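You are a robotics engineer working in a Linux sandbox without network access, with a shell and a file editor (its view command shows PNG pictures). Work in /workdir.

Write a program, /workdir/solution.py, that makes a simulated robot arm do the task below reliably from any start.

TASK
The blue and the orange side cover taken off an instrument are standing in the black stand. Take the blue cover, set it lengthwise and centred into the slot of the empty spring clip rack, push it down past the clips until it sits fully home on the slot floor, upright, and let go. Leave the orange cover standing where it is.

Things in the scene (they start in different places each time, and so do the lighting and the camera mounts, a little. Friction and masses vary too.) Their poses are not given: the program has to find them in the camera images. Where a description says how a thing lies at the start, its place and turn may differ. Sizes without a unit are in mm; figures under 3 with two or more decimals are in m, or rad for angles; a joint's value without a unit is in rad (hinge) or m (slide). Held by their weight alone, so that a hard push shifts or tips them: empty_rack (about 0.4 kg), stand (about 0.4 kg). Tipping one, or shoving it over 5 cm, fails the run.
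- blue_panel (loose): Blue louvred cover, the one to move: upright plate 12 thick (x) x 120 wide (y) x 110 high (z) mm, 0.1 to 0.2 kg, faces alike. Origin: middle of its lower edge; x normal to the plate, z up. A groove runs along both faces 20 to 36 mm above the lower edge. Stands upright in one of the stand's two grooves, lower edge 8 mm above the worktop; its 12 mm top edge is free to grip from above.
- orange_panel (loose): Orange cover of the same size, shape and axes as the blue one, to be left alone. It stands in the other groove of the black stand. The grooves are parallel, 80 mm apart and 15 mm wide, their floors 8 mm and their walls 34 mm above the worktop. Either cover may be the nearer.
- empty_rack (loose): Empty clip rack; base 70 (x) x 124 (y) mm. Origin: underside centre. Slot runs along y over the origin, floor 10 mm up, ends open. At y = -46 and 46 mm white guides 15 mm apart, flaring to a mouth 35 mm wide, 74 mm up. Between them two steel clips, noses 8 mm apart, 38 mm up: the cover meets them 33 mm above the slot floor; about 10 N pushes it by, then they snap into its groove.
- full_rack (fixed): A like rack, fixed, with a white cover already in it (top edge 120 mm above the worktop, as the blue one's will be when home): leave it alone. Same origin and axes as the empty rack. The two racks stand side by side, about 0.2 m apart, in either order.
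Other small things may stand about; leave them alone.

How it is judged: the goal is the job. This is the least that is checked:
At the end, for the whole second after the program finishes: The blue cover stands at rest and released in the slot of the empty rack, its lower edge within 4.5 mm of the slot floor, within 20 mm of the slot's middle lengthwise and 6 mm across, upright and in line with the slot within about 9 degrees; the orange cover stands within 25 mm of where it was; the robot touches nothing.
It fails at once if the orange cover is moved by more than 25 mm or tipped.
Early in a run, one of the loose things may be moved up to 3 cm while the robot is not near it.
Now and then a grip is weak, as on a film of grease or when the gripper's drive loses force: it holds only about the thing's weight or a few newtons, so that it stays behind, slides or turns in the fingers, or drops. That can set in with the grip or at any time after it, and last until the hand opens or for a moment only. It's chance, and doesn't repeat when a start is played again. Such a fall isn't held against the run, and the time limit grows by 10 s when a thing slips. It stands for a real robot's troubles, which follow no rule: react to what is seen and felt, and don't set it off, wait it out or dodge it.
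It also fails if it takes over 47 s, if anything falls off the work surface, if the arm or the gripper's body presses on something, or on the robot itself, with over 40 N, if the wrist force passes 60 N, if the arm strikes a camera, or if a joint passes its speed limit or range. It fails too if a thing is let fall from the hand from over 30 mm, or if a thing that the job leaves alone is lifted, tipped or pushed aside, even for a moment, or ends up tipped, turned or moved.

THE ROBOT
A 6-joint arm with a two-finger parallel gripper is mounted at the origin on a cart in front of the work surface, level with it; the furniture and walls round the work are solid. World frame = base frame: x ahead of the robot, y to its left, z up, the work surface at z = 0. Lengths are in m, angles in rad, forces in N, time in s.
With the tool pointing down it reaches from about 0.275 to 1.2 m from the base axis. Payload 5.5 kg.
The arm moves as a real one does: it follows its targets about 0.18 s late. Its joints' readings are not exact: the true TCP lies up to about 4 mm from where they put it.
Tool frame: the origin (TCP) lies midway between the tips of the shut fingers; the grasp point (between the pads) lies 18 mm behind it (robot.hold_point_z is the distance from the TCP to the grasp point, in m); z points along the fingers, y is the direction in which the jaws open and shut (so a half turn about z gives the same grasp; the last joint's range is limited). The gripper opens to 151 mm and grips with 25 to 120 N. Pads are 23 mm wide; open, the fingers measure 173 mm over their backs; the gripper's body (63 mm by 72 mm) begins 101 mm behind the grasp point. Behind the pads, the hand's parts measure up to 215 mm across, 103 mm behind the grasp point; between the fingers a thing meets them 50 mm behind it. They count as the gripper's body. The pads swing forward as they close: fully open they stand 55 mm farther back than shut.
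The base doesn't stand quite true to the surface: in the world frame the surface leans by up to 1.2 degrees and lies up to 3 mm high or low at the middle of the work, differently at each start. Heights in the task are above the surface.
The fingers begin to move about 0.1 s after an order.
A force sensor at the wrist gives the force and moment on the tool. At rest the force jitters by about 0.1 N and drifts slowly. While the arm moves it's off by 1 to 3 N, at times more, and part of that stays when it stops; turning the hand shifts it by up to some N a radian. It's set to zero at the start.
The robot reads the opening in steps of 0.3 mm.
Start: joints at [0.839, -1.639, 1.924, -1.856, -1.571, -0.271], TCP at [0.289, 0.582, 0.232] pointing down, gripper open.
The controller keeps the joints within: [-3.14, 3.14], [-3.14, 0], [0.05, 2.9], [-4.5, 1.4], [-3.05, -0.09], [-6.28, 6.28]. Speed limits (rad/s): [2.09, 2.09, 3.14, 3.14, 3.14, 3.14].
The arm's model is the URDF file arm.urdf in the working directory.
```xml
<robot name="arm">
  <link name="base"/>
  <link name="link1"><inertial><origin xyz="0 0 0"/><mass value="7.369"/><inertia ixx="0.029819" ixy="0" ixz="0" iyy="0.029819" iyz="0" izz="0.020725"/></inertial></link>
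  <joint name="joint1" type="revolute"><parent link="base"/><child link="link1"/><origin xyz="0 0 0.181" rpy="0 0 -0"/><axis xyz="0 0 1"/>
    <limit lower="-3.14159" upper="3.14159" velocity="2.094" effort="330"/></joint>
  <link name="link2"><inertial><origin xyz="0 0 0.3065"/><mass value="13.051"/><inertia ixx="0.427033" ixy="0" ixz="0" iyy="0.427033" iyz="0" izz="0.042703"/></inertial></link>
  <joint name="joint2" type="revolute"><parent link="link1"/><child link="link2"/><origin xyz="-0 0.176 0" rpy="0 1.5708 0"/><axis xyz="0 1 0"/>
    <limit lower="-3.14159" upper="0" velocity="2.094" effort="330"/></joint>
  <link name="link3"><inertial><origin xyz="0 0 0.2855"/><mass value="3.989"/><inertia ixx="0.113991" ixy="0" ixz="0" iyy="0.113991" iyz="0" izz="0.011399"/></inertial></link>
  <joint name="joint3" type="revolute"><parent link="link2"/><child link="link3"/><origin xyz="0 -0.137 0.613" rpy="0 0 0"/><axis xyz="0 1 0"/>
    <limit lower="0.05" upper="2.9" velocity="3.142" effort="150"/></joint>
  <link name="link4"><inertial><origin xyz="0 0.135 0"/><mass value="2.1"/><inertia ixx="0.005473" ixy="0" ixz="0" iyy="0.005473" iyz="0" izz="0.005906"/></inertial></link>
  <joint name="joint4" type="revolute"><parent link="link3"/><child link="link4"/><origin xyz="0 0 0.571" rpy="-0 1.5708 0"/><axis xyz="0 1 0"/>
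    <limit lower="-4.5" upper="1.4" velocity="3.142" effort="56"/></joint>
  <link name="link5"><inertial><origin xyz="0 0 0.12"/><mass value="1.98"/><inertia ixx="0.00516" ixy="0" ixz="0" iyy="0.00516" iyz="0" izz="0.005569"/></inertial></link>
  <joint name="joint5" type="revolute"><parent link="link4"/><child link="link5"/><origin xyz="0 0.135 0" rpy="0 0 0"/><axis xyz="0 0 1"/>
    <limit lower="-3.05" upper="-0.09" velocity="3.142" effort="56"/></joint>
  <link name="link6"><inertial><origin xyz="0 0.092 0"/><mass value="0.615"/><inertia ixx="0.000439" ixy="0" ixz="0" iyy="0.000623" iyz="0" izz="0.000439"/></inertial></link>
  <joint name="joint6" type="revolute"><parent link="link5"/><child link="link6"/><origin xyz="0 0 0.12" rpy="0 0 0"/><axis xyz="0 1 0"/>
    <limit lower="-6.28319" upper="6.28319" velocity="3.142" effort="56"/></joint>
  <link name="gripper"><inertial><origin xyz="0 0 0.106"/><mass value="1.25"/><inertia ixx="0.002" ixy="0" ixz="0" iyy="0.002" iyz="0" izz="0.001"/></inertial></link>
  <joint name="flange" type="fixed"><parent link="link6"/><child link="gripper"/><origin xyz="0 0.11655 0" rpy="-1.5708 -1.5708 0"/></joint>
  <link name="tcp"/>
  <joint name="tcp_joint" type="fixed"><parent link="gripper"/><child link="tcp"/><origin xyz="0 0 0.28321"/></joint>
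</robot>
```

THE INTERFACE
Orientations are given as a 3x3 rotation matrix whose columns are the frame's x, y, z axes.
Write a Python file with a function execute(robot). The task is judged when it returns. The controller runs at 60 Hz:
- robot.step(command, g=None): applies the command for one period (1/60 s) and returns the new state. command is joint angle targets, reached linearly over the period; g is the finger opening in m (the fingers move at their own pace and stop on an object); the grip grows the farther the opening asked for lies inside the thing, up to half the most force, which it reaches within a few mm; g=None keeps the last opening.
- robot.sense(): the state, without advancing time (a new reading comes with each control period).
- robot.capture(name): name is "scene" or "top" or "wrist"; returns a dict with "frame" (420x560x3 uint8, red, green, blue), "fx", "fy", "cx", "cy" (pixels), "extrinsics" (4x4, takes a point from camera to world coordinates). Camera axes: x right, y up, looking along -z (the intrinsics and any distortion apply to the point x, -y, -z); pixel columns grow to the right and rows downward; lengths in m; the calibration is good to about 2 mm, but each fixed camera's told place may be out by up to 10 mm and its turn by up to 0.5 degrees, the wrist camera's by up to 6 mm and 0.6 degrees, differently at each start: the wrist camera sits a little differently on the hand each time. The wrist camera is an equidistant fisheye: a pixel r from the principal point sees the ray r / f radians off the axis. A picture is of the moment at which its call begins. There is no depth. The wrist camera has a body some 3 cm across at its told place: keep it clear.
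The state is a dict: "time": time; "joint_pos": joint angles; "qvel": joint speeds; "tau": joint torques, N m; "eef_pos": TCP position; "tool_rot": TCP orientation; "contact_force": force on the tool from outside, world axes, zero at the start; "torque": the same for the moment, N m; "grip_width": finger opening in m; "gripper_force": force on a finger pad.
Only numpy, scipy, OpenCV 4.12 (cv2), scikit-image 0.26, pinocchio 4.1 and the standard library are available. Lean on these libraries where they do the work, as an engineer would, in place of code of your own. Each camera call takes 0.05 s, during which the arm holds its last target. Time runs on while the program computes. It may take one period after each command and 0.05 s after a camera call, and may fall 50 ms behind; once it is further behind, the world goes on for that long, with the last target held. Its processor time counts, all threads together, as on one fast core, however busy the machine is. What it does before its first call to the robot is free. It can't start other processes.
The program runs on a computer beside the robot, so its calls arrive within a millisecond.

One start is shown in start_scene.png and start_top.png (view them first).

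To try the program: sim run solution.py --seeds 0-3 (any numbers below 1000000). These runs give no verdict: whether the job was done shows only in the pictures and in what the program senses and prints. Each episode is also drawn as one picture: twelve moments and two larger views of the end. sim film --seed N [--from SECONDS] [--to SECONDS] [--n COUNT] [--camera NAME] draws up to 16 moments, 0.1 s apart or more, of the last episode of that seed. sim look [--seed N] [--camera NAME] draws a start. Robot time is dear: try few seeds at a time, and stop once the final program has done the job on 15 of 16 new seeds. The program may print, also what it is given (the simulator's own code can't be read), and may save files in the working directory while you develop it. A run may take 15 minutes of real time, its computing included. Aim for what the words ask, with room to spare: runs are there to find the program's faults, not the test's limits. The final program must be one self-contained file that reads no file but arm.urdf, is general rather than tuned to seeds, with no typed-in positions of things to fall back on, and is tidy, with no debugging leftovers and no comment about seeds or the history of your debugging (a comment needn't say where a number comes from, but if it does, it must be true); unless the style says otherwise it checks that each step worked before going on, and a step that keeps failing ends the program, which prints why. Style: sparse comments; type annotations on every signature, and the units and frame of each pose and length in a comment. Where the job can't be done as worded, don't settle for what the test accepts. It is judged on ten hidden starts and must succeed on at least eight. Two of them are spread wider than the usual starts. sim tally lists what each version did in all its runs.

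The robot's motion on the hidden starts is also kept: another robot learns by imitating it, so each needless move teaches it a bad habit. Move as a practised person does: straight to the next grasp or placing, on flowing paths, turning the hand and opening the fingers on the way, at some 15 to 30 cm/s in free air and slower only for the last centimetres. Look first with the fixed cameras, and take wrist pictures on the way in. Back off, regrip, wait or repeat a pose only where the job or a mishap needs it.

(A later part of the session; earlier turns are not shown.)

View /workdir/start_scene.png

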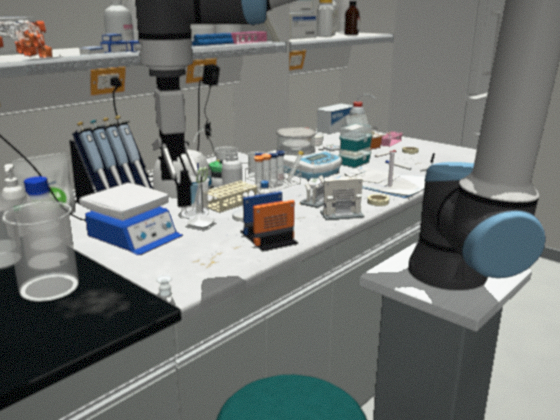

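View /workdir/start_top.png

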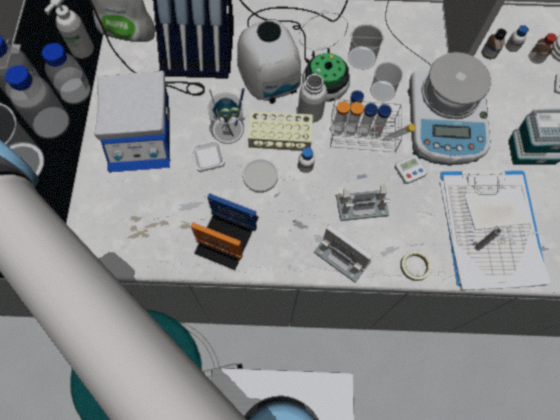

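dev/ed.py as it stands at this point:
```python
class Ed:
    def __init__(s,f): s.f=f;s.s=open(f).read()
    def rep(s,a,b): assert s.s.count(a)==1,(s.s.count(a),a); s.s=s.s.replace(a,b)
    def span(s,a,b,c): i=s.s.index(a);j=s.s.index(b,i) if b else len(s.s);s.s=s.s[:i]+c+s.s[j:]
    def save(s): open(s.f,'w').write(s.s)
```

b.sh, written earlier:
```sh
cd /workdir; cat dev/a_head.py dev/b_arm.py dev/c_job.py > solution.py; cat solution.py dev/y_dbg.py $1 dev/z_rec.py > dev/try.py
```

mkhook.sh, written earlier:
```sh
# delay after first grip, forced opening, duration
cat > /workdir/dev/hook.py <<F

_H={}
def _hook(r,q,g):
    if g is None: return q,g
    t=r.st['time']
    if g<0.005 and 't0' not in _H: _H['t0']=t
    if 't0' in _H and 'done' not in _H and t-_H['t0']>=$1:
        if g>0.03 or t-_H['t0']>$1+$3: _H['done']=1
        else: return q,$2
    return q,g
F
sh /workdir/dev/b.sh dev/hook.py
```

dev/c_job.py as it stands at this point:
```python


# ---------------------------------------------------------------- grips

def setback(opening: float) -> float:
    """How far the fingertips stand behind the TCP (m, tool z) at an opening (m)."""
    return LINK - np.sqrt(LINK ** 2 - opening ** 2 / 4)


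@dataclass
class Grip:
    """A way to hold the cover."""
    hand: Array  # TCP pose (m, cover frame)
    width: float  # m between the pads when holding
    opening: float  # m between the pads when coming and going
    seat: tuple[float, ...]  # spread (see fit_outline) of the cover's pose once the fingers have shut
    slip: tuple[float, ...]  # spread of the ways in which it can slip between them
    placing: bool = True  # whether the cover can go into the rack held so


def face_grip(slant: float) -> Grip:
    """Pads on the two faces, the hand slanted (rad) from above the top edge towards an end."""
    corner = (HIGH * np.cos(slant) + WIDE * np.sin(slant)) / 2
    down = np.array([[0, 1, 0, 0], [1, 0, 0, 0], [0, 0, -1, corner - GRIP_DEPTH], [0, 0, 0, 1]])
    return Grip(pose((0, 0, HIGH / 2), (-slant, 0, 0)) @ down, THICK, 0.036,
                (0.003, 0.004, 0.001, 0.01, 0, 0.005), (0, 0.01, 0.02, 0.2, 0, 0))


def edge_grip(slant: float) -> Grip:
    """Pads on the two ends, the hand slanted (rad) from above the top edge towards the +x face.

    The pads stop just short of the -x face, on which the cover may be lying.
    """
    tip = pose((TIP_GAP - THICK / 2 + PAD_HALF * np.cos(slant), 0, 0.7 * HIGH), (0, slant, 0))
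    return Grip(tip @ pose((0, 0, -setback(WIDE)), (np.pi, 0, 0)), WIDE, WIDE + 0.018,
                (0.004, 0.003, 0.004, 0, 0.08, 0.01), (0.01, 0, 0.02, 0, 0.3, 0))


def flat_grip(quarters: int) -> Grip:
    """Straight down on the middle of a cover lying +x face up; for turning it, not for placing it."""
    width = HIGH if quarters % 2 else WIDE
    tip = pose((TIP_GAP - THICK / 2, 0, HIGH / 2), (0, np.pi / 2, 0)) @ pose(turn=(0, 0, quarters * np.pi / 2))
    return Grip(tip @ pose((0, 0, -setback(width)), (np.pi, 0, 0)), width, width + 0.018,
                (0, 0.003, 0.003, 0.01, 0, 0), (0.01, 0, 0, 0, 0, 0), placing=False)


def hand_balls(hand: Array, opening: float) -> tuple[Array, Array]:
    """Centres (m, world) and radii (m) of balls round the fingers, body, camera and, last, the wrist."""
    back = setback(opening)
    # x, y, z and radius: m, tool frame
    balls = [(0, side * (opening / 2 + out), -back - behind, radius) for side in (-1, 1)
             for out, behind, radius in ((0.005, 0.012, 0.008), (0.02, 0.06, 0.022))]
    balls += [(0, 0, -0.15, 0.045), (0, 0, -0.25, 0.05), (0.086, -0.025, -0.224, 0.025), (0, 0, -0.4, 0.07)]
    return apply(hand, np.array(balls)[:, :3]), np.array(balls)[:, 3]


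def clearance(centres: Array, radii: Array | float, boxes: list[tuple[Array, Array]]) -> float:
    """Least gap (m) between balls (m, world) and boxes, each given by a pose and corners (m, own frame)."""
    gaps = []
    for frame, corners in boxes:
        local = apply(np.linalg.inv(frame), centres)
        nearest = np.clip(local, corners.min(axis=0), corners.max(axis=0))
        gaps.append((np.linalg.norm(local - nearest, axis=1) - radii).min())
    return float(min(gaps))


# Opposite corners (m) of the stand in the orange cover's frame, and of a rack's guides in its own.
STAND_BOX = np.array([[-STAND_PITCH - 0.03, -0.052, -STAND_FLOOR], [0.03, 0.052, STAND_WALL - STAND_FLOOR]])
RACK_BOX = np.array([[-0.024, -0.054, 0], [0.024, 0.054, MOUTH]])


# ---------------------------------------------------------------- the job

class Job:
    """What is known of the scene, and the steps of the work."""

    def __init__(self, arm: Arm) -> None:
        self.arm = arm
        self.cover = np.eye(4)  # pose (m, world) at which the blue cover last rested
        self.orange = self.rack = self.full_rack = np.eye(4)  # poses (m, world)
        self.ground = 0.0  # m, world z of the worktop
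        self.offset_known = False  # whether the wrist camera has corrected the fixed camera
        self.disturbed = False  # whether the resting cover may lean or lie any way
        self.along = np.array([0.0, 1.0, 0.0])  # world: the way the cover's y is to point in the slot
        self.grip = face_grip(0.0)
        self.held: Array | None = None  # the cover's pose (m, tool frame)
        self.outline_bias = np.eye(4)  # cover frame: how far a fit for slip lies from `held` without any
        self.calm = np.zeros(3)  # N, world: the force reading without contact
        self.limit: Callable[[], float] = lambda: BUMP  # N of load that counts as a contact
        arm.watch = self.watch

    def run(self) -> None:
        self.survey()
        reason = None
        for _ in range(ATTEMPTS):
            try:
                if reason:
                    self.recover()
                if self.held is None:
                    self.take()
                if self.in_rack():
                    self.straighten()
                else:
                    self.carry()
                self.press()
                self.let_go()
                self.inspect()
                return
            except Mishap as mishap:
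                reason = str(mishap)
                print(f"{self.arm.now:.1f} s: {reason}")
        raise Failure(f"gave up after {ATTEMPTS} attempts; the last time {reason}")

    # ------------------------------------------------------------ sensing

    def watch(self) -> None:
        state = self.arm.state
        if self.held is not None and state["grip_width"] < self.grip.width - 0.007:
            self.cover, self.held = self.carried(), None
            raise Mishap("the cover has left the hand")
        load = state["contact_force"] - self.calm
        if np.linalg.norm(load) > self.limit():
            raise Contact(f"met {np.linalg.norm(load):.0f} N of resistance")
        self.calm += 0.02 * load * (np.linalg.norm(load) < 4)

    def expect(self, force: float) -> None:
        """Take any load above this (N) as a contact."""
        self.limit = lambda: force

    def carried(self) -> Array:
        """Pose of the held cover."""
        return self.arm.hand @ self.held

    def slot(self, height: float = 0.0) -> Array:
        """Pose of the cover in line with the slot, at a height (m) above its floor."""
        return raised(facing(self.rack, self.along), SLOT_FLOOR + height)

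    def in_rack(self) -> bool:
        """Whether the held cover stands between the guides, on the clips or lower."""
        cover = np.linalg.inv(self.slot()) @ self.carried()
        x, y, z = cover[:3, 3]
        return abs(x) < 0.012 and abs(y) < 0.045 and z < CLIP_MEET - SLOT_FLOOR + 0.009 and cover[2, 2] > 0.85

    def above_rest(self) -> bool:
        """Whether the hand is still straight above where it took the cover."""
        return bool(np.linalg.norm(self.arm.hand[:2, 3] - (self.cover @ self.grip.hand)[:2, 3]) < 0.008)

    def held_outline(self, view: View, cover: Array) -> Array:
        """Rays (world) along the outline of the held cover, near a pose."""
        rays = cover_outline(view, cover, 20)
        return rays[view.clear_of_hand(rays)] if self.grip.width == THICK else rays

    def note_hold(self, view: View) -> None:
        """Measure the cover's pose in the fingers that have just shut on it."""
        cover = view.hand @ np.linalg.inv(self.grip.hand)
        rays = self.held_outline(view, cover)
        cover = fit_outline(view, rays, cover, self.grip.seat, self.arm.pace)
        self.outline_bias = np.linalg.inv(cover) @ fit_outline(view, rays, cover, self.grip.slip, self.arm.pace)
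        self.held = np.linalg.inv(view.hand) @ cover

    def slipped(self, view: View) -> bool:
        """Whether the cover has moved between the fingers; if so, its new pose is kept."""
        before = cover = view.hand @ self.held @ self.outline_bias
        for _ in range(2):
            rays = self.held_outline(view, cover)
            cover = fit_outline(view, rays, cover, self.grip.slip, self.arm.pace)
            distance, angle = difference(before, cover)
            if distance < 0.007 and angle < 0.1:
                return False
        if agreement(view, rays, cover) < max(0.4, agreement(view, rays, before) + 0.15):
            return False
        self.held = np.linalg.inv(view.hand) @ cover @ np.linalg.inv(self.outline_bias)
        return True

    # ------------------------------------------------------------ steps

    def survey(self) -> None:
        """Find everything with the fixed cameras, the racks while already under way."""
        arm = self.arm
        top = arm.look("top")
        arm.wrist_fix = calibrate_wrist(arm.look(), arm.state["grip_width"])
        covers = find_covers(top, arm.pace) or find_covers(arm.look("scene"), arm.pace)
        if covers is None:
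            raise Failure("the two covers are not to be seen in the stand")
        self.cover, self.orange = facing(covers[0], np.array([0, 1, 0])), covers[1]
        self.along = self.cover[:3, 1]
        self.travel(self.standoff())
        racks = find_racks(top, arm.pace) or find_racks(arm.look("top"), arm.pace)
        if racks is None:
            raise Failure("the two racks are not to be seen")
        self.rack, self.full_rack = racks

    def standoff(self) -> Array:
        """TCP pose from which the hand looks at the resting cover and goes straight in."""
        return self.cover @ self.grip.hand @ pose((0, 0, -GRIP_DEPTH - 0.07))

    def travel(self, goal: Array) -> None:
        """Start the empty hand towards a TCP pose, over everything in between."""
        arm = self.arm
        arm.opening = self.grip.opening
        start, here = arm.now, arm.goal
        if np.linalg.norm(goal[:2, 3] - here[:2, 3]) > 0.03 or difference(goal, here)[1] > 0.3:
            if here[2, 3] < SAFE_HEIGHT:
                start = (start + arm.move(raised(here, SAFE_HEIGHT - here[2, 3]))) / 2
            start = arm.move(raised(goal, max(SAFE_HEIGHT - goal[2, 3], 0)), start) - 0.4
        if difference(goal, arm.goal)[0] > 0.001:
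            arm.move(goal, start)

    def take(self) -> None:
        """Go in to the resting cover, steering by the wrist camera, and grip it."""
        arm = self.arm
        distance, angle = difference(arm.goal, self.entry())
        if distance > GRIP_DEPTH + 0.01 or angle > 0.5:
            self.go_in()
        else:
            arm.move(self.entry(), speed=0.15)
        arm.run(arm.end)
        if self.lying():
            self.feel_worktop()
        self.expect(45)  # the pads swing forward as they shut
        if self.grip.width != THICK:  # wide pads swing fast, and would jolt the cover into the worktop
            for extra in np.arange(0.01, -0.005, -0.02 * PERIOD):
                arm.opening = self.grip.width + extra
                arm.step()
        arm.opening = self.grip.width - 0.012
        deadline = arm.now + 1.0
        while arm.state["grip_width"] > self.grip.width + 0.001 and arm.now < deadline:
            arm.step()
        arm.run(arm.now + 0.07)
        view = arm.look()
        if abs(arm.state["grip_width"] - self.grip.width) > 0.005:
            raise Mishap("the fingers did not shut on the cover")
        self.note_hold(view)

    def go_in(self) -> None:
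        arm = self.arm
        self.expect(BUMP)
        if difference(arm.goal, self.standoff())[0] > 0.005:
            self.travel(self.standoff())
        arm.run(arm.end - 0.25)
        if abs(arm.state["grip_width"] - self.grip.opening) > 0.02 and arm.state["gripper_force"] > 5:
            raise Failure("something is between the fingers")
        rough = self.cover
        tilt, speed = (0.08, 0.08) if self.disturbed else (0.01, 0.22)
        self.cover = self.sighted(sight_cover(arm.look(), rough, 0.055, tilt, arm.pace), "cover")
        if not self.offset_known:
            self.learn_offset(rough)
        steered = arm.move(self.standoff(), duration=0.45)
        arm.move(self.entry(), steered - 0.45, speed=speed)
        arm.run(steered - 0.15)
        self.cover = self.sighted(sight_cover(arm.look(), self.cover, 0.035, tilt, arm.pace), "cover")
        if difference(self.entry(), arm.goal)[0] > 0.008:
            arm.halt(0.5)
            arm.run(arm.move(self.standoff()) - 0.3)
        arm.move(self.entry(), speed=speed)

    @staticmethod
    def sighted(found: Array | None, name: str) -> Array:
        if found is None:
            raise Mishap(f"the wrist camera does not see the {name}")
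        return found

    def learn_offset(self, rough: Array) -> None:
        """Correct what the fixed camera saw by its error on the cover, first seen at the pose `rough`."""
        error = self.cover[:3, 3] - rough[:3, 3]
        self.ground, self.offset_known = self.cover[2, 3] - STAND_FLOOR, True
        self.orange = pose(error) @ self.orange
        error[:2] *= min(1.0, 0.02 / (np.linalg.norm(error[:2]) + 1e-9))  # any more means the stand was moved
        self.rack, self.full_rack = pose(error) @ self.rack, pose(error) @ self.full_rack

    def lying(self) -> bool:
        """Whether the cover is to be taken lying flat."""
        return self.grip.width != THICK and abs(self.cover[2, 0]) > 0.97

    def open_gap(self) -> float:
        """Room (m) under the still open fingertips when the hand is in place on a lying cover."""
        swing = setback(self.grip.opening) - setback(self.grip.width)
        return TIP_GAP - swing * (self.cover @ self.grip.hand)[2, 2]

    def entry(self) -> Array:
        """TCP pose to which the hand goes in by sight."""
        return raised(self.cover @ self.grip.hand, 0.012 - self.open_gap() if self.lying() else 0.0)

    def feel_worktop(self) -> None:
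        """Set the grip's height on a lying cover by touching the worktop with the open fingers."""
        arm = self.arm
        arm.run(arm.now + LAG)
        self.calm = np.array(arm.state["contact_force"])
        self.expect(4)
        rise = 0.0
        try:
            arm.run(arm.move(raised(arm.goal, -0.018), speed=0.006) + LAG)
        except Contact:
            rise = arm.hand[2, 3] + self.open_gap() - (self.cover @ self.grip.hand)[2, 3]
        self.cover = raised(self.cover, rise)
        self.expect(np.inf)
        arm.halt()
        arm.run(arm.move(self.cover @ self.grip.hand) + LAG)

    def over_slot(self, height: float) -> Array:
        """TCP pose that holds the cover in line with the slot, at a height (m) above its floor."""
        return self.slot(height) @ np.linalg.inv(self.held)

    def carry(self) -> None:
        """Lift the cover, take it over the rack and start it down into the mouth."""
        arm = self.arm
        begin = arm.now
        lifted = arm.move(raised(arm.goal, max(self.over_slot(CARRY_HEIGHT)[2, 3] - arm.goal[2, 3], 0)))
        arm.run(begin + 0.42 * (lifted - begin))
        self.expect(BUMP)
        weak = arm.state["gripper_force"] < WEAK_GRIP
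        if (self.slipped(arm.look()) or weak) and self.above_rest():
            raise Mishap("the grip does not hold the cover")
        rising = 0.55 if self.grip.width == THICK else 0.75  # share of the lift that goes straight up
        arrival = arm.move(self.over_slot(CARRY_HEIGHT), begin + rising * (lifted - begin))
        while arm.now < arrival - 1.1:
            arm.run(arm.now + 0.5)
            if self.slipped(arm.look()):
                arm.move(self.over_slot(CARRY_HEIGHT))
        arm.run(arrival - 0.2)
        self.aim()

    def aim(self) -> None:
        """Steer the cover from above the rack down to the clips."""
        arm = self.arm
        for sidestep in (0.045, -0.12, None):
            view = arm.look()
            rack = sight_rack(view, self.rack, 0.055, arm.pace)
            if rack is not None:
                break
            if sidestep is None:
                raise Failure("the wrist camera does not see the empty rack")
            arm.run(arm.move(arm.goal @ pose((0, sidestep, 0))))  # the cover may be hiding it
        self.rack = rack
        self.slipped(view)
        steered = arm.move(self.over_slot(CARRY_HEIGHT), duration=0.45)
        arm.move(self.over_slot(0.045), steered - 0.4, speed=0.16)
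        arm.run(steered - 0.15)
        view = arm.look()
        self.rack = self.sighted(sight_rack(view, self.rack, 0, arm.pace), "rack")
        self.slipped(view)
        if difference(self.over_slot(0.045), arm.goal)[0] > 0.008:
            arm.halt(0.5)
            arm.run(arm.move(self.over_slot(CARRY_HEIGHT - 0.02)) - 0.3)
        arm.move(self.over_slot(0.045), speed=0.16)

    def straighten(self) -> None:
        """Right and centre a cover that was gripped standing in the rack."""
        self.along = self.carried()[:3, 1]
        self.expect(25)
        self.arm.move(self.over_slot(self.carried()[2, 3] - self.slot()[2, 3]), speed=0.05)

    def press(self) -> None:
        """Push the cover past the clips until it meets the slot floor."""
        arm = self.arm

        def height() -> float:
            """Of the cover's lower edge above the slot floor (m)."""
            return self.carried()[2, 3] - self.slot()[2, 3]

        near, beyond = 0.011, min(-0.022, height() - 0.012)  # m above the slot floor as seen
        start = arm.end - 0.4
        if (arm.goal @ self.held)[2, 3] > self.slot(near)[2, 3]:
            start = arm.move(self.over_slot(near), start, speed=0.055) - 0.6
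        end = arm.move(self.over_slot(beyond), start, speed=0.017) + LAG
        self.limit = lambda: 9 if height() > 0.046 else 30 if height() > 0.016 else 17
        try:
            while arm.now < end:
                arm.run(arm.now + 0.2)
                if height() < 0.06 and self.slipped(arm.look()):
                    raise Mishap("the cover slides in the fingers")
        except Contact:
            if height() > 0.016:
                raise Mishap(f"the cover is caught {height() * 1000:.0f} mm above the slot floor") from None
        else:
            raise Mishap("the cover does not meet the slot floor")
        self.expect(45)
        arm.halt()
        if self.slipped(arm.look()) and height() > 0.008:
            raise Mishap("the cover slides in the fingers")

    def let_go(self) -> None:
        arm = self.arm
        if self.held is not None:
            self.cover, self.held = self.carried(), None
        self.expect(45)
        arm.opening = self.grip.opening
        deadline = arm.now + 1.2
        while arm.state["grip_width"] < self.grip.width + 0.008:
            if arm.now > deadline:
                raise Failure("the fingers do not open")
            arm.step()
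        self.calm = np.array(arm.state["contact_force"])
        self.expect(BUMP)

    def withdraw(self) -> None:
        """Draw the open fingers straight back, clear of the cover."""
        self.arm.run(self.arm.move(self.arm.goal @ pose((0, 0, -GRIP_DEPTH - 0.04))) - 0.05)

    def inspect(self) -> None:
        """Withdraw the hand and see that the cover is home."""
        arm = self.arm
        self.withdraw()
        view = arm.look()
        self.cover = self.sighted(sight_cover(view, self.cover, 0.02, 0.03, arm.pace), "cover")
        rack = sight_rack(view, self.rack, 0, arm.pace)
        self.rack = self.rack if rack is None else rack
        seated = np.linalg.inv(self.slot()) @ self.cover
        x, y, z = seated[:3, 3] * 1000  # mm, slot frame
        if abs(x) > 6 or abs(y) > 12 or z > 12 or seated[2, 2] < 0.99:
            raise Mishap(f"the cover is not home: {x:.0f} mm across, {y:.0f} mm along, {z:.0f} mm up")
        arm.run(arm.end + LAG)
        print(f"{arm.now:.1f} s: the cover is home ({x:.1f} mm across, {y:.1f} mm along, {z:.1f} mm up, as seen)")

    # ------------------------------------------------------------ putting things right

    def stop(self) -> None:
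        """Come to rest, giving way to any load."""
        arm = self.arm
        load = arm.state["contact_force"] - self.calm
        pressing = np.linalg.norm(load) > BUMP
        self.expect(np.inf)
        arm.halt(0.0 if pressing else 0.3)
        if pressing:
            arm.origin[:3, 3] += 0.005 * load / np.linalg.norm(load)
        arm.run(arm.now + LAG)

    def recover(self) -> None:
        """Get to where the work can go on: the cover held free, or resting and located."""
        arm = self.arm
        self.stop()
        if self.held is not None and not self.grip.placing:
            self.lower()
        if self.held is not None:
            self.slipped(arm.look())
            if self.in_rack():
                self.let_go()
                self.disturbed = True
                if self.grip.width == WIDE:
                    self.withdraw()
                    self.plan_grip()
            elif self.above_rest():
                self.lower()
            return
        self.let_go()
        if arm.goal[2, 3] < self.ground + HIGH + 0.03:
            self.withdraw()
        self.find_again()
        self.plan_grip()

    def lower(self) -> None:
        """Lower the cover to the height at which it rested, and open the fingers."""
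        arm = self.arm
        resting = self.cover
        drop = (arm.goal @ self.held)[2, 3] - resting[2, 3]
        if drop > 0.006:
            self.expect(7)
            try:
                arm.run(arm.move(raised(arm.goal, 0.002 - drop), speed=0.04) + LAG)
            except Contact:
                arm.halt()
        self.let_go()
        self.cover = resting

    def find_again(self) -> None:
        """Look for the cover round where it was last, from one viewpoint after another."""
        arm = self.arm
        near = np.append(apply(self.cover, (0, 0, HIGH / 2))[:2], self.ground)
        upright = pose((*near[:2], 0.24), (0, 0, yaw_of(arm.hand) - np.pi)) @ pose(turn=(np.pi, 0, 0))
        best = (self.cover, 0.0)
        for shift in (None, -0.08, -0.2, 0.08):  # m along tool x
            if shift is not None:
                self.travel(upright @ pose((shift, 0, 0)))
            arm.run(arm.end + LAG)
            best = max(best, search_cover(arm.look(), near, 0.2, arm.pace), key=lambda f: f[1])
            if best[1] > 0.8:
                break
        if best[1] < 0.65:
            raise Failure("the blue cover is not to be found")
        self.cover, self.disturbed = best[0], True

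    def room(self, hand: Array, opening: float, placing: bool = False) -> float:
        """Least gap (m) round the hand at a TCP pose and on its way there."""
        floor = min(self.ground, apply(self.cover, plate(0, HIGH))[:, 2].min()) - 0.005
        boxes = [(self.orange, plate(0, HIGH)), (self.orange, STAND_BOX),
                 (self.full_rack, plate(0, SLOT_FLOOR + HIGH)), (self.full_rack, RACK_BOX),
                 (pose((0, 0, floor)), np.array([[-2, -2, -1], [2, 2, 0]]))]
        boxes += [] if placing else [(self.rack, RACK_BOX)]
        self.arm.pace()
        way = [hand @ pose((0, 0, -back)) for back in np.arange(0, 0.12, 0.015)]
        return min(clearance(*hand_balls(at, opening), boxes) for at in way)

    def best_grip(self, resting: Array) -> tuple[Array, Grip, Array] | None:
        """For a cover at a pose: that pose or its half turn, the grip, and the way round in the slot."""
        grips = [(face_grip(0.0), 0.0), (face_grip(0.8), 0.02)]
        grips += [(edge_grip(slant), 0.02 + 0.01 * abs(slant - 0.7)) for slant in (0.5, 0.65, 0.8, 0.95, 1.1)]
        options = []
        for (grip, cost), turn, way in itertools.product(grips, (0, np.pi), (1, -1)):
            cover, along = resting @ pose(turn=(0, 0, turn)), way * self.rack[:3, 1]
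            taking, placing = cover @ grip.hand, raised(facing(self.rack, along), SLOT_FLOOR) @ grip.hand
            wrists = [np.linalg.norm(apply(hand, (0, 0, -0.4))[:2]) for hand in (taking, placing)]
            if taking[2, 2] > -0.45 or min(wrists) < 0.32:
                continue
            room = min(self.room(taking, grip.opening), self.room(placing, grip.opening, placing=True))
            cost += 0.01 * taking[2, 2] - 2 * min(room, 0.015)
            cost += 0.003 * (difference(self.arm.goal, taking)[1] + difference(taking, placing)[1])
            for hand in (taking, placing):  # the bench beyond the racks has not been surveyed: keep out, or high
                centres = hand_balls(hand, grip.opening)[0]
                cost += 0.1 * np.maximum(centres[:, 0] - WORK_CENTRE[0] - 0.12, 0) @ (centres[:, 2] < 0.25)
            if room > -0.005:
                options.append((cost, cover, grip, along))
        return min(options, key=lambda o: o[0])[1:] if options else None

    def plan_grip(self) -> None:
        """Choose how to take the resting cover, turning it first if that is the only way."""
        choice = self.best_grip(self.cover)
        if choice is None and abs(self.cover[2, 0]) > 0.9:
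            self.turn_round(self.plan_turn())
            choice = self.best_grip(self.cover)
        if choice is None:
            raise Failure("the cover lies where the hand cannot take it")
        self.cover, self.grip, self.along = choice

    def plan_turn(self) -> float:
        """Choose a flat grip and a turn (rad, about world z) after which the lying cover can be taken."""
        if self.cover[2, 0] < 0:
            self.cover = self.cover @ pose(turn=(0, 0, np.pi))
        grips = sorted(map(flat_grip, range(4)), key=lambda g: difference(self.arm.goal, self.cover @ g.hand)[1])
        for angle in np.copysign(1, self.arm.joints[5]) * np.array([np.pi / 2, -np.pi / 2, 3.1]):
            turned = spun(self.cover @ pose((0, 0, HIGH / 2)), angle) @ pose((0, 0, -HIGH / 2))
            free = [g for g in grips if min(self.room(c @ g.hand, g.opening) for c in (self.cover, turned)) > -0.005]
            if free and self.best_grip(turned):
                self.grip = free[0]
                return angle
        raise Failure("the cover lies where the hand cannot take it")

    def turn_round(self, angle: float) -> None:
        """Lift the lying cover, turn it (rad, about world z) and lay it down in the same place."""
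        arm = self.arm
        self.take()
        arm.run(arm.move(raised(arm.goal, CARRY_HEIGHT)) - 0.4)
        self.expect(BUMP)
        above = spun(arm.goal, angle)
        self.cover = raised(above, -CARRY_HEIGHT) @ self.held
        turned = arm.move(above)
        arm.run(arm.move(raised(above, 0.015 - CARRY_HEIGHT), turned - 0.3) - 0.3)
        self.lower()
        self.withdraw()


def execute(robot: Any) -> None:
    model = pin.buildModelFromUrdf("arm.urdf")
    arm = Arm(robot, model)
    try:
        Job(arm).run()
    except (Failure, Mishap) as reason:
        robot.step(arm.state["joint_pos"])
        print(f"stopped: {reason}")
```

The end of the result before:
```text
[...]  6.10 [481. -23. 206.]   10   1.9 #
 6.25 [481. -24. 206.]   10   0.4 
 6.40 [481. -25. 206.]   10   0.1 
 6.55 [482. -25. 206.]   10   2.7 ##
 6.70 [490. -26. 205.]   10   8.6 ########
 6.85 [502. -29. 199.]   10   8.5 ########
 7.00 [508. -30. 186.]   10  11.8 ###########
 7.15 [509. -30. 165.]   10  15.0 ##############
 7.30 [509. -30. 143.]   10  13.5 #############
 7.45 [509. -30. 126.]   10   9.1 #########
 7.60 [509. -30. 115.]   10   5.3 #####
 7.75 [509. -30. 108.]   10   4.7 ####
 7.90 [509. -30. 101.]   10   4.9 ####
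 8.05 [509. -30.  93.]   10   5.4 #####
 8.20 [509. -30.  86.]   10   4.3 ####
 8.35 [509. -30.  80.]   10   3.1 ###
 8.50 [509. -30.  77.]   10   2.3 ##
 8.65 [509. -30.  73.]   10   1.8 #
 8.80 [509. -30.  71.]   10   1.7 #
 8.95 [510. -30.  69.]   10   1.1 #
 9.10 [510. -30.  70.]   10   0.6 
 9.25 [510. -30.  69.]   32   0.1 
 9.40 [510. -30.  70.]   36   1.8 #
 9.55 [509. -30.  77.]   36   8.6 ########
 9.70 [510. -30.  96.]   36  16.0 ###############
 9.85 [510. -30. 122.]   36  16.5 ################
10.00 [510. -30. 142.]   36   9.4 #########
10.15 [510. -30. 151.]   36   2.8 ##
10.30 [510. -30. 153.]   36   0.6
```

```bash
cd /workdir/dev && python3 - <<'EOF'
from ed import Ed
e=Ed('c_job.py')
e.rep("""                if height() < 0.06 and self.slipped(arm.look()):
""","""                # A picture delays the stop, so none is taken where the floor is due.
                if 0.008 < abs(height()) < 0.06 and self.slipped(arm.look()):
""")
e.save()
EOF
cd .. && cat dev/mkhook.sh && sh dev/mkhook.sh 4.3 0.0122 99 && sim run dev/try.py --seeds 106; sh dev/b.sh
```

```text
# delay after first grip, forced opening, duration
cat > /workdir/dev/hook.py <<F

_H={}
def _hook(r,q,g):
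    if g is None: return q,g
    t=r.st['time']
    if g<0.005 and 't0' not in _H: _H['t0']=t
    if 't0' in _H and 'done' not in _H and t-_H['t0']>=$1:
        if g>0.03 or t-_H['t0']>$1+$3: _H['done']=1
        else: return q,$2
    return q,g
F
sh /workdir/dev/b.sh dev/hook.py
seed 106: ran (13.88 s)
  peaks (forces smoothed over 0.04 s; joint_speed as a share of its limit): {'wrist_N': 27.69, 'joint_speed': 0.28}
  printed:
      [0.13] calibrate_wrist [ 0.4 -1.1 -3.  -0.   0.  -0. ]
      [0.37] find_covers [429.7 225.8   8.    0.   -0.   -4. ]
      [1.33] find_racks [array([484.8, -28.2,   0. ,   0. ,   0. ,   8.9]), array([ 458.4, -195.6,    0. ,    0. ,   -0. ,  -17. ])]
      [2.27] sight_cover [427.1 229.5   3.6   0.   -0.9   0.2]
      [2.72] sight_cover [428.  229.8   2.7   0.2  -1.4   0.2]
      [6.27] sight_rack [510.3 -29.9  -6.    0.    0.    8.3]
      [6.82] sight_rack [510.5 -29.8  -7.5   0.    0.    8.2]
      [8.08] slipped [ 0.   0.8  8.7  0.7 -0.   0. ] 0
    8.1 s: the cover slides in the fingers
      [8.35] let go at [ 0.   0.8 27.   0.7  0.  -0. ]
      [11.15] let go at [ 1.2 -0.8 -5.2 -0.1 -0.1  0. ]
      [12.28] sight_cover [510.1 -28.9   1.5   1.1  -0.7   8.3]
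      [12.40] sight_rack [508.6 -29.6  -7.6   0.    0.    8.1]
    12.6 s: the cover is home (1.6 mm across, 0.5 mm along, -1.0 mm up, as seen)
    data/run_2249294.pkl
seed 106 drawn, picture: /workdir/pics/film_36_106.png
1 run
```

```bash
cd /workdir && grep -c _hook solution.py; md5sum solution.py; sim run solution.py --seeds 200-203
```

```text
0
a6d83d38f6f7dd464e469f5a61acdd85  solution.py
seed 200: ran (14.37 s)
  peaks (forces smoothed over 0.04 s; joint_speed as a share of its limit): {'wrist_N': 27.16, 'joint_speed': 0.26}
  printed:
    4.1 s: the grip does not hold the cover
    13.1 s: the cover is home (0.9 mm across, 1.2 mm along, -0.3 mm up, as seen)
seed 201: ran (11.48 s)
  peaks (forces smoothed over 0.04 s; joint_speed as a share of its limit): {'wrist_N': 27.55, 'joint_speed': 0.26}
  printed:
    10.2 s: the cover is home (1.3 mm across, 0.2 mm along, -0.2 mm up, as seen)
seed 202: ran (11.23 s)
  peaks (forces smoothed over 0.04 s; joint_speed as a share of its limit): {'wrist_N': 23.02, 'joint_speed': 0.32}
  printed:
    9.9 s: the cover is home (1.2 mm across, -0.0 mm along, -1.9 mm up, as seen)
seed 203: ran (11.57 s)
  peaks (forces smoothed over 0.04 s; joint_speed as a share of its limit): {'wrist_N': 19.45, 'joint_speed': 0.28}
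  printed:
    10.3 s: the cover is home (1.1 mm across, 0.9 mm along, -0.2 mm up, as seen)
seed 200 drawn, picture: /workdir/pics/film_40_200.png
seed 201 drawn, picture: /workdir/pics/film_40_201.png
seed 202 drawn, picture: /workdir/pics/film_40_202.png
seed 203 drawn, picture: /workdir/pics/film_40_203.png
4 run
```

```bash
cd /workdir && sim film --seed 200 --from 3.2 --to 7.7 --n 16 --camera wrist
```

View /workdir/pics/film_40_200.png

```text
picture: /workdir/pics/part_3_200.png
```

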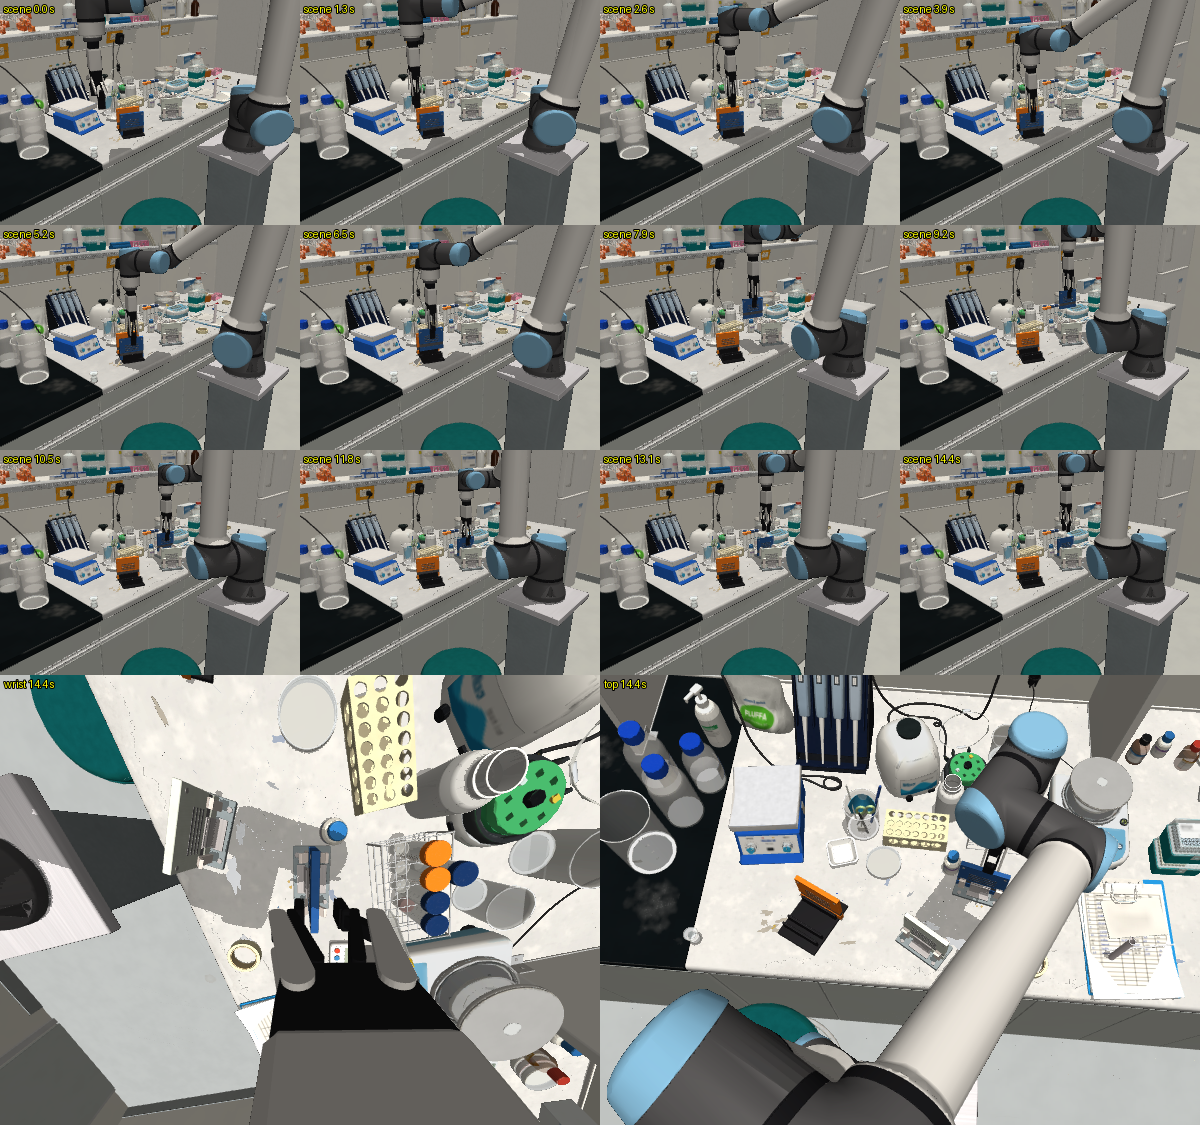

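View /workdir/pics/part_3_200.png

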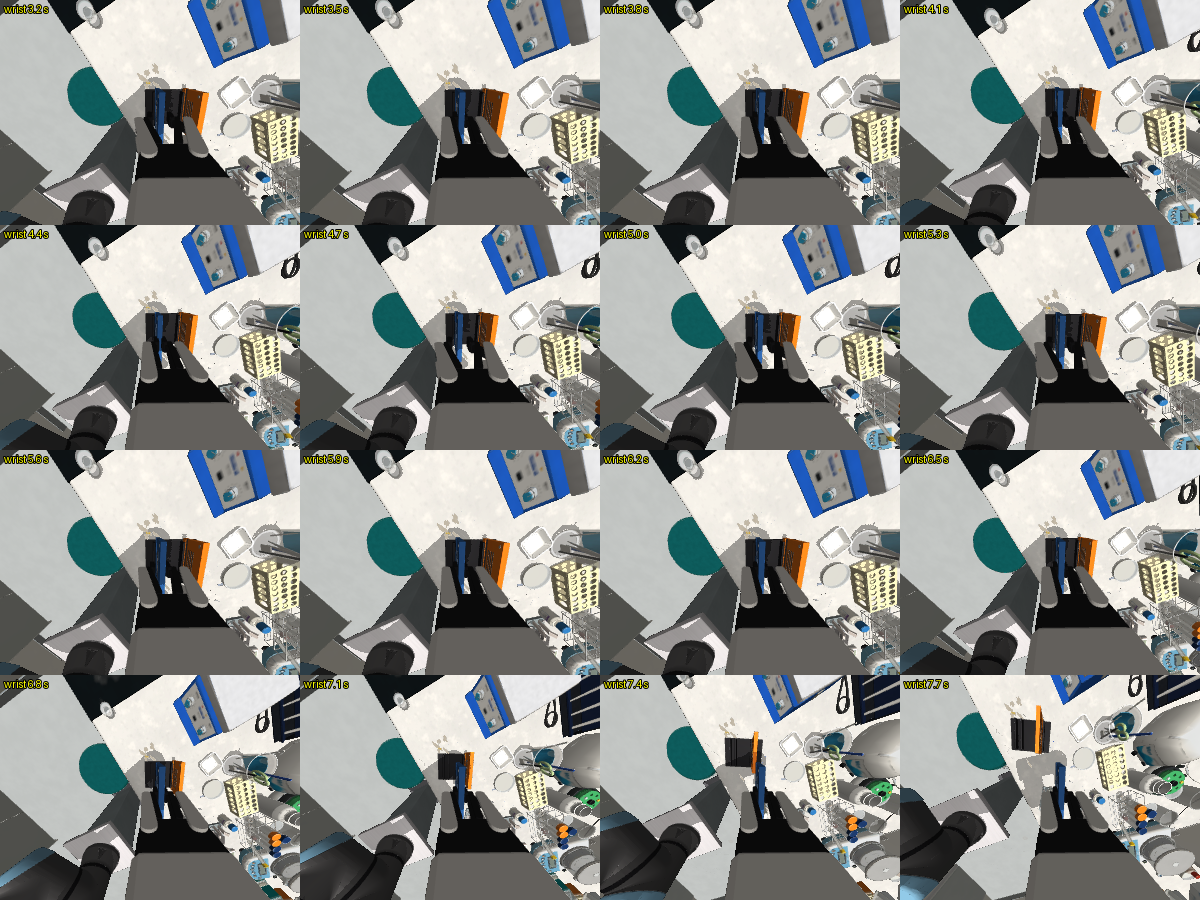

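```bash
cd /workdir && sim run solution.py --seeds 204-209
```

```text
seed 204: ran (11.05 s)
  peaks (forces smoothed over 0.04 s; joint_speed as a share of its limit): {'wrist_N': 24.99, 'joint_speed': 0.25}
  printed:
    9.8 s: the cover is home (1.7 mm across, -0.9 mm along, -1.3 mm up, as seen)
seed 205: ran (11.28 s)
  peaks (forces smoothed over 0.04 s; joint_speed as a share of its limit): {'wrist_N': 21.92, 'joint_speed': 0.32}
  printed:
    10.0 s: the cover is home (1.3 mm across, -0.4 mm along, -1.4 mm up, as seen)
seed 206: ran (11.12 s)
  peaks (forces smoothed over 0.04 s; joint_speed as a share of its limit): {'wrist_N': 22.7, 'joint_speed': 0.41}
  printed:
    9.8 s: the cover is home (1.2 mm across, -0.6 mm along, -1.3 mm up, as seen)
seed 207: ran (12.38 s)
  peaks (forces smoothed over 0.04 s; joint_speed as a share of its limit): {'wrist_N': 24.38, 'joint_speed': 0.27}
  printed:
    11.1 s: the cover is home (1.8 mm across, -0.7 mm along, -0.6 mm up, as seen)
seed 208: ran (11.58 s)
  peaks (forces smoothed over 0.04 s; joint_speed as a share of its limit): {'wrist_N': 21.82, 'joint_speed': 0.31}
  printed:
    10.3 s: the cover is home (1.6 mm across, 0.3 mm along, -0.2 mm up, as seen)
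seed 209: ran (12.32 s)
  peaks (forces smoothed over 0.04 s; joint_speed as a share of its limit): {'wrist_N': 26.43, 'joint_speed': 0.32}
  printed:
    11.0 s: the cover is home (1.9 mm across, 0.4 mm along, -1.7 mm up, as seen)
seed 204 drawn, picture: /workdir/pics/film_46_204.png
seed 205 drawn, picture: /workdir/pics/film_46_205.png
seed 206 drawn, picture: /workdir/pics/film_46_206.png
seed 207 drawn, picture: /workdir/pics/film_46_207.png
seed 208 drawn, picture: /workdir/pics/film_46_208.png
seed 209 drawn, picture: /workdir/pics/film_46_209.png
6 run
```

```bash
cd /workdir && sim run solution.py --seeds 210-215
```

```text
seed 210: ran (11.65 s)
  peaks (forces smoothed over 0.04 s; joint_speed as a share of its limit): {'wrist_N': 27.27, 'joint_speed': 0.25}
  printed:
    10.3 s: the cover is home (1.8 mm across, 1.3 mm along, -1.3 mm up, as seen)
seed 211: ran (12.08 s, 0.05 s of it while the program computed)
  peaks (forces smoothed over 0.04 s; joint_speed as a share of its limit): {'wrist_N': 23.56, 'joint_speed': 0.28}
  printed:
    10.8 s: the cover is home (1.7 mm across, 0.3 mm along, -1.1 mm up, as seen)
seed 212: ran (11.52 s)
  peaks (forces smoothed over 0.04 s; joint_speed as a share of its limit): {'wrist_N': 24.17, 'joint_speed': 0.24}
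  printed:
    10.2 s: the cover is home (0.6 mm across, -0.2 mm along, 0.4 mm up, as seen)
seed 213: ran (10.97 s)
  peaks (forces smoothed over 0.04 s; joint_speed as a share of its limit): {'wrist_N': 28.73, 'joint_speed': 0.25}
  printed:
    9.7 s: the cover is home (2.1 mm across, 0.9 mm along, -1.0 mm up, as seen)
seed 214: ran (12.38 s)
  peaks (forces smoothed over 0.04 s; joint_speed as a share of its limit): {'wrist_N': 27.39, 'joint_speed': 0.31}
  printed:
    11.1 s: the cover is home (2.0 mm across, -0.8 mm along, -2.3 mm up, as seen)
seed 215: ran (13.78 s)
  peaks (forces smoothed over 0.04 s; joint_speed as a share of its limit): {'wrist_N': 22.7, 'joint_speed': 0.38}
  printed:
    8.1 s: the cover slides in the fingers
    12.5 s: the cover is home (2.3 mm across, -1.5 mm along, -1.9 mm up, as seen)
seed 210 drawn, picture: /workdir/pics/film_52_210.png
seed 211 drawn, picture: /workdir/pics/film_52_211.png
seed 212 drawn, picture: /workdir/pics/film_52_212.png
seed 213 drawn, picture: /workdir/pics/film_52_213.png
seed 214 drawn, picture: /workdir/pics/film_52_214.png
seed 215 drawn, picture: /workdir/pics/film_52_215.png
6 run
```

```bash
cd /workdir && python3 - <<'EOF'
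import cv2,glob,numpy as np
fs=[glob.glob(f'pics/film_*_{s}.png')[-1] for s in range(200,216)]
for k in range(2):
    tiles=[]
    for s,f in zip(range(200+8*k,208+8*k),fs[8*k:8*k+8]):
        im=cv2.imread(f)
        a=cv2.resize(im[70:170,70:240],None,fx=2.2,fy=2.2,interpolation=cv2.INTER_CUBIC)
        b=cv2.resize(im[520:620,970:1140],None,fx=2.2,fy=2.2,interpolation=cv2.INTER_CUBIC)
        w=cv2.resize(im[835:945,265:365],(200,220),interpolation=cv2.INTER_CUBIC)
        t=np.hstack([a,b,w]);cv2.putText(t,str(s),(5,20),0,0.7,(0,255,255),2);tiles.append(t)
    cv2.imwrite(f'dev/end{k}.png',np.vstack([np.hstack(tiles[i:i+2]) for i in range(0,8,2)]))
EOF
sim tally; md5sum solution.py
```

View /workdir/dev/end0.png

View /workdir/dev/end1.png

```text
versions 1-10: 14 runs
version 11, dev/try.py: 1 runs, on seeds 10; peak wrist force 57 N, highest fall 10 mm, largest shift of a thing to be left alone 18 mm
version 12, dev/try.py: 1 runs, on seeds 11; peak wrist force 66 N, highest fall 94 mm, largest shift of a thing to be left alone 0 mm
version 13, dev/try.py: 1 runs, on seeds 12; peak wrist force 18 N, highest fall 0 mm, largest shift of a thing to be left alone 0 mm
version 14, dev/try.py: 1 runs, on seeds 10; peak wrist force 20 N, highest fall 25 mm, largest shift of a thing to be left alone 0 mm
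version 15, dev/try.py: 2 runs, on seeds 13-14; peak wrist force 10 N, highest fall 86 mm, largest shift of a thing to be left alone 1 mm
version 16, dev/try.py: 2 runs, on seeds 13-14; peak wrist force 66 N, highest fall 93 mm, largest shift of a thing to be left alone 1 mm
version 17, dev/try.py: 2 runs, on seeds 13-14; peak wrist force 28 N, highest fall 84 mm, largest shift of a thing to be left alone 2 mm
version 18, dev/try.py: 2 runs, on seeds 14-15; peak wrist force 31 N, highest fall 84 mm, largest shift of a thing to be left alone 2 mm
version 19, solution.py: 8 runs, on seeds 100-107; peak wrist force 41 N, highest fall 0 mm, largest shift of a thing to be left alone 1 mm
version 20, dev/try.py: 1 runs, on seeds 106; peak wrist force 32 N, highest fall 0 mm, largest shift of a thing to be left alone 0 mm
version 21, dev/try.py: 1 runs, on seeds 106; peak wrist force 28 N, highest fall 0 mm, largest shift of a thing to be left alone 0 mm
version 22, solution.py as it stands: 16 runs, on seeds 200-215; peak wrist force 29 N, highest fall 2 mm, largest shift of a thing to be left alone 2 mm
a6d83d38f6f7dd464e469f5a61acdd85  solution.py
```

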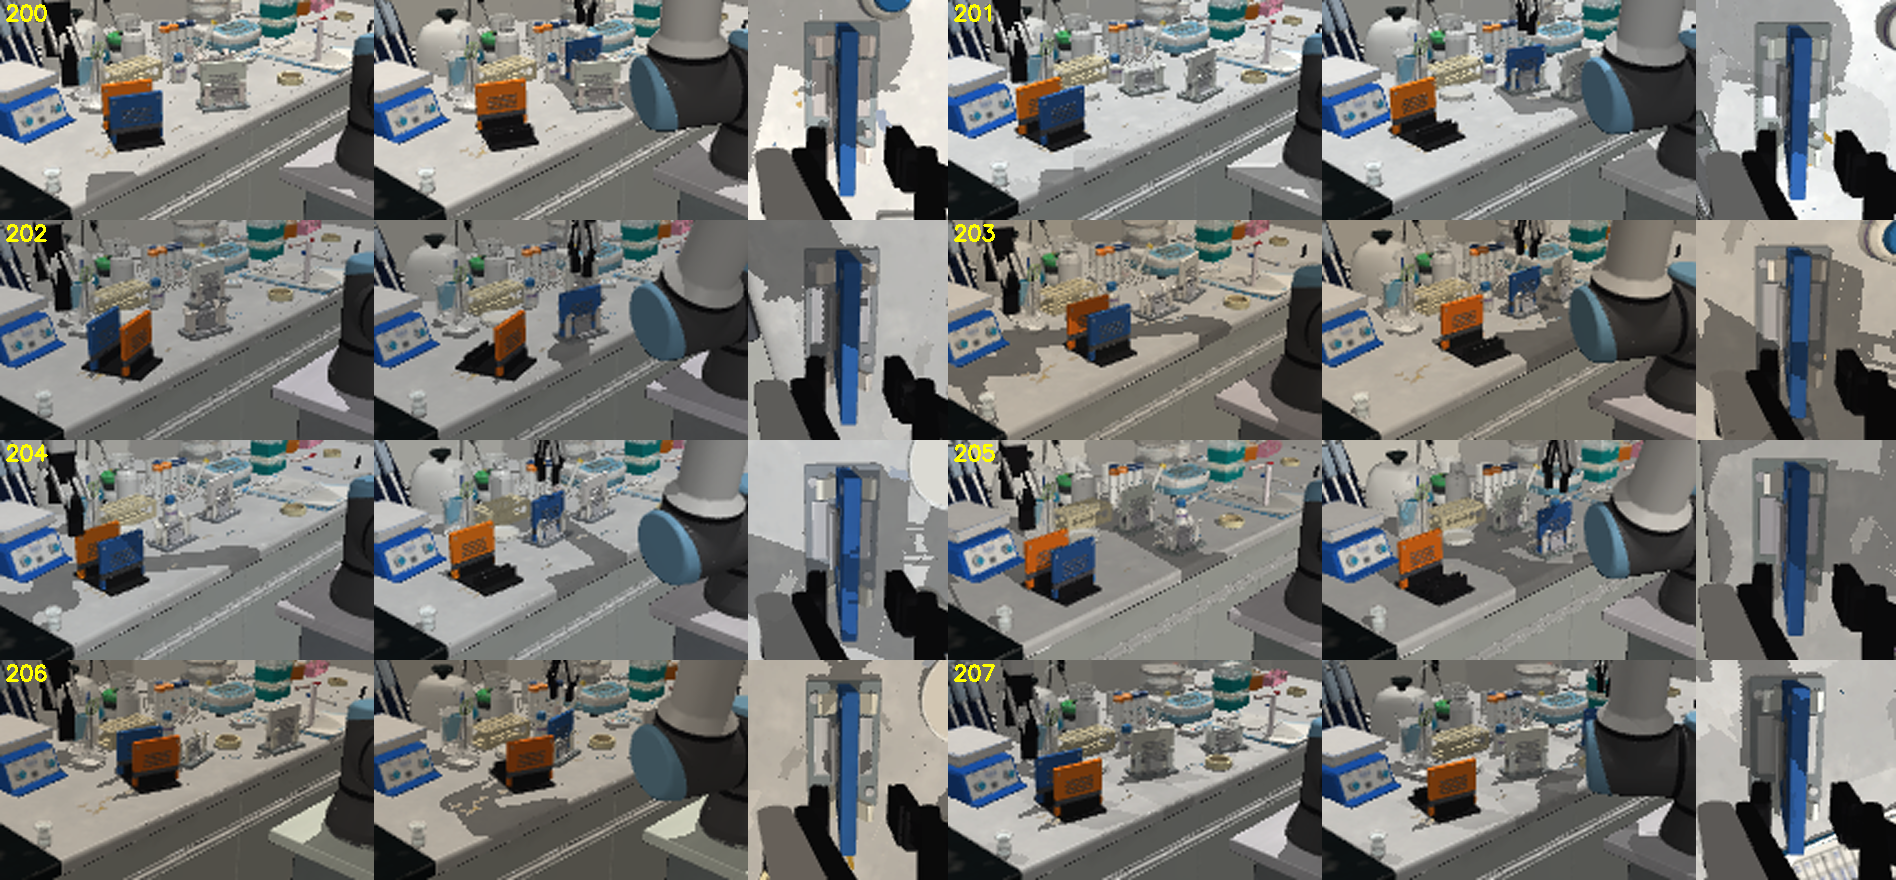

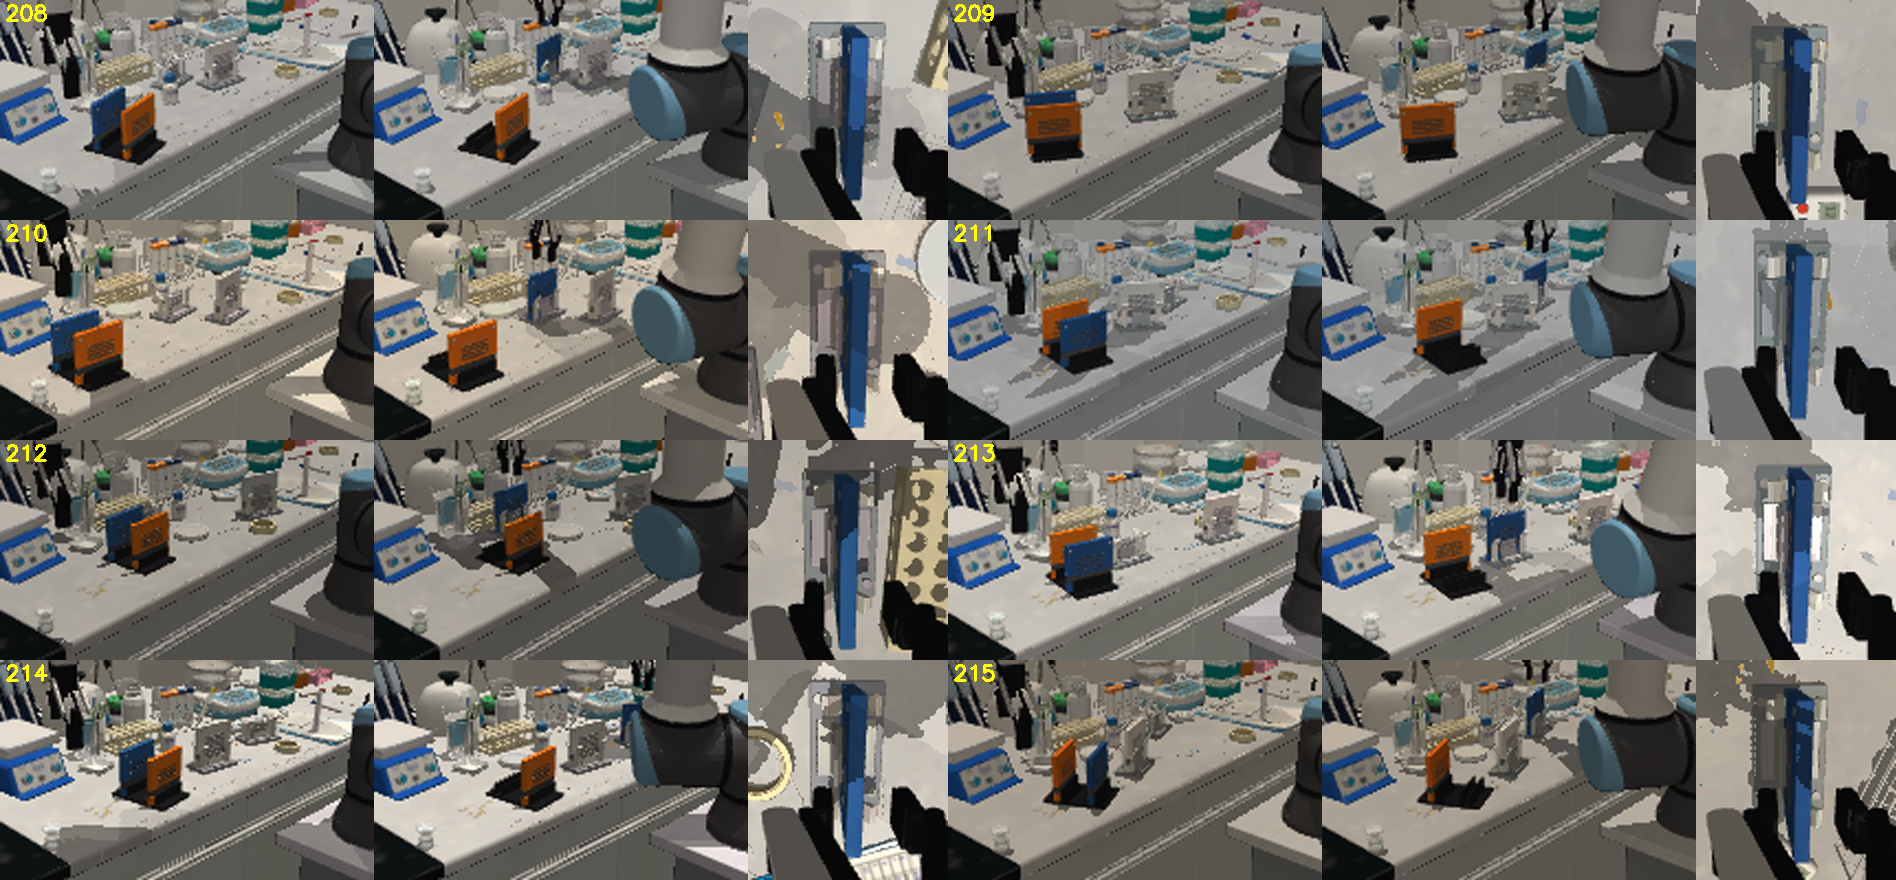

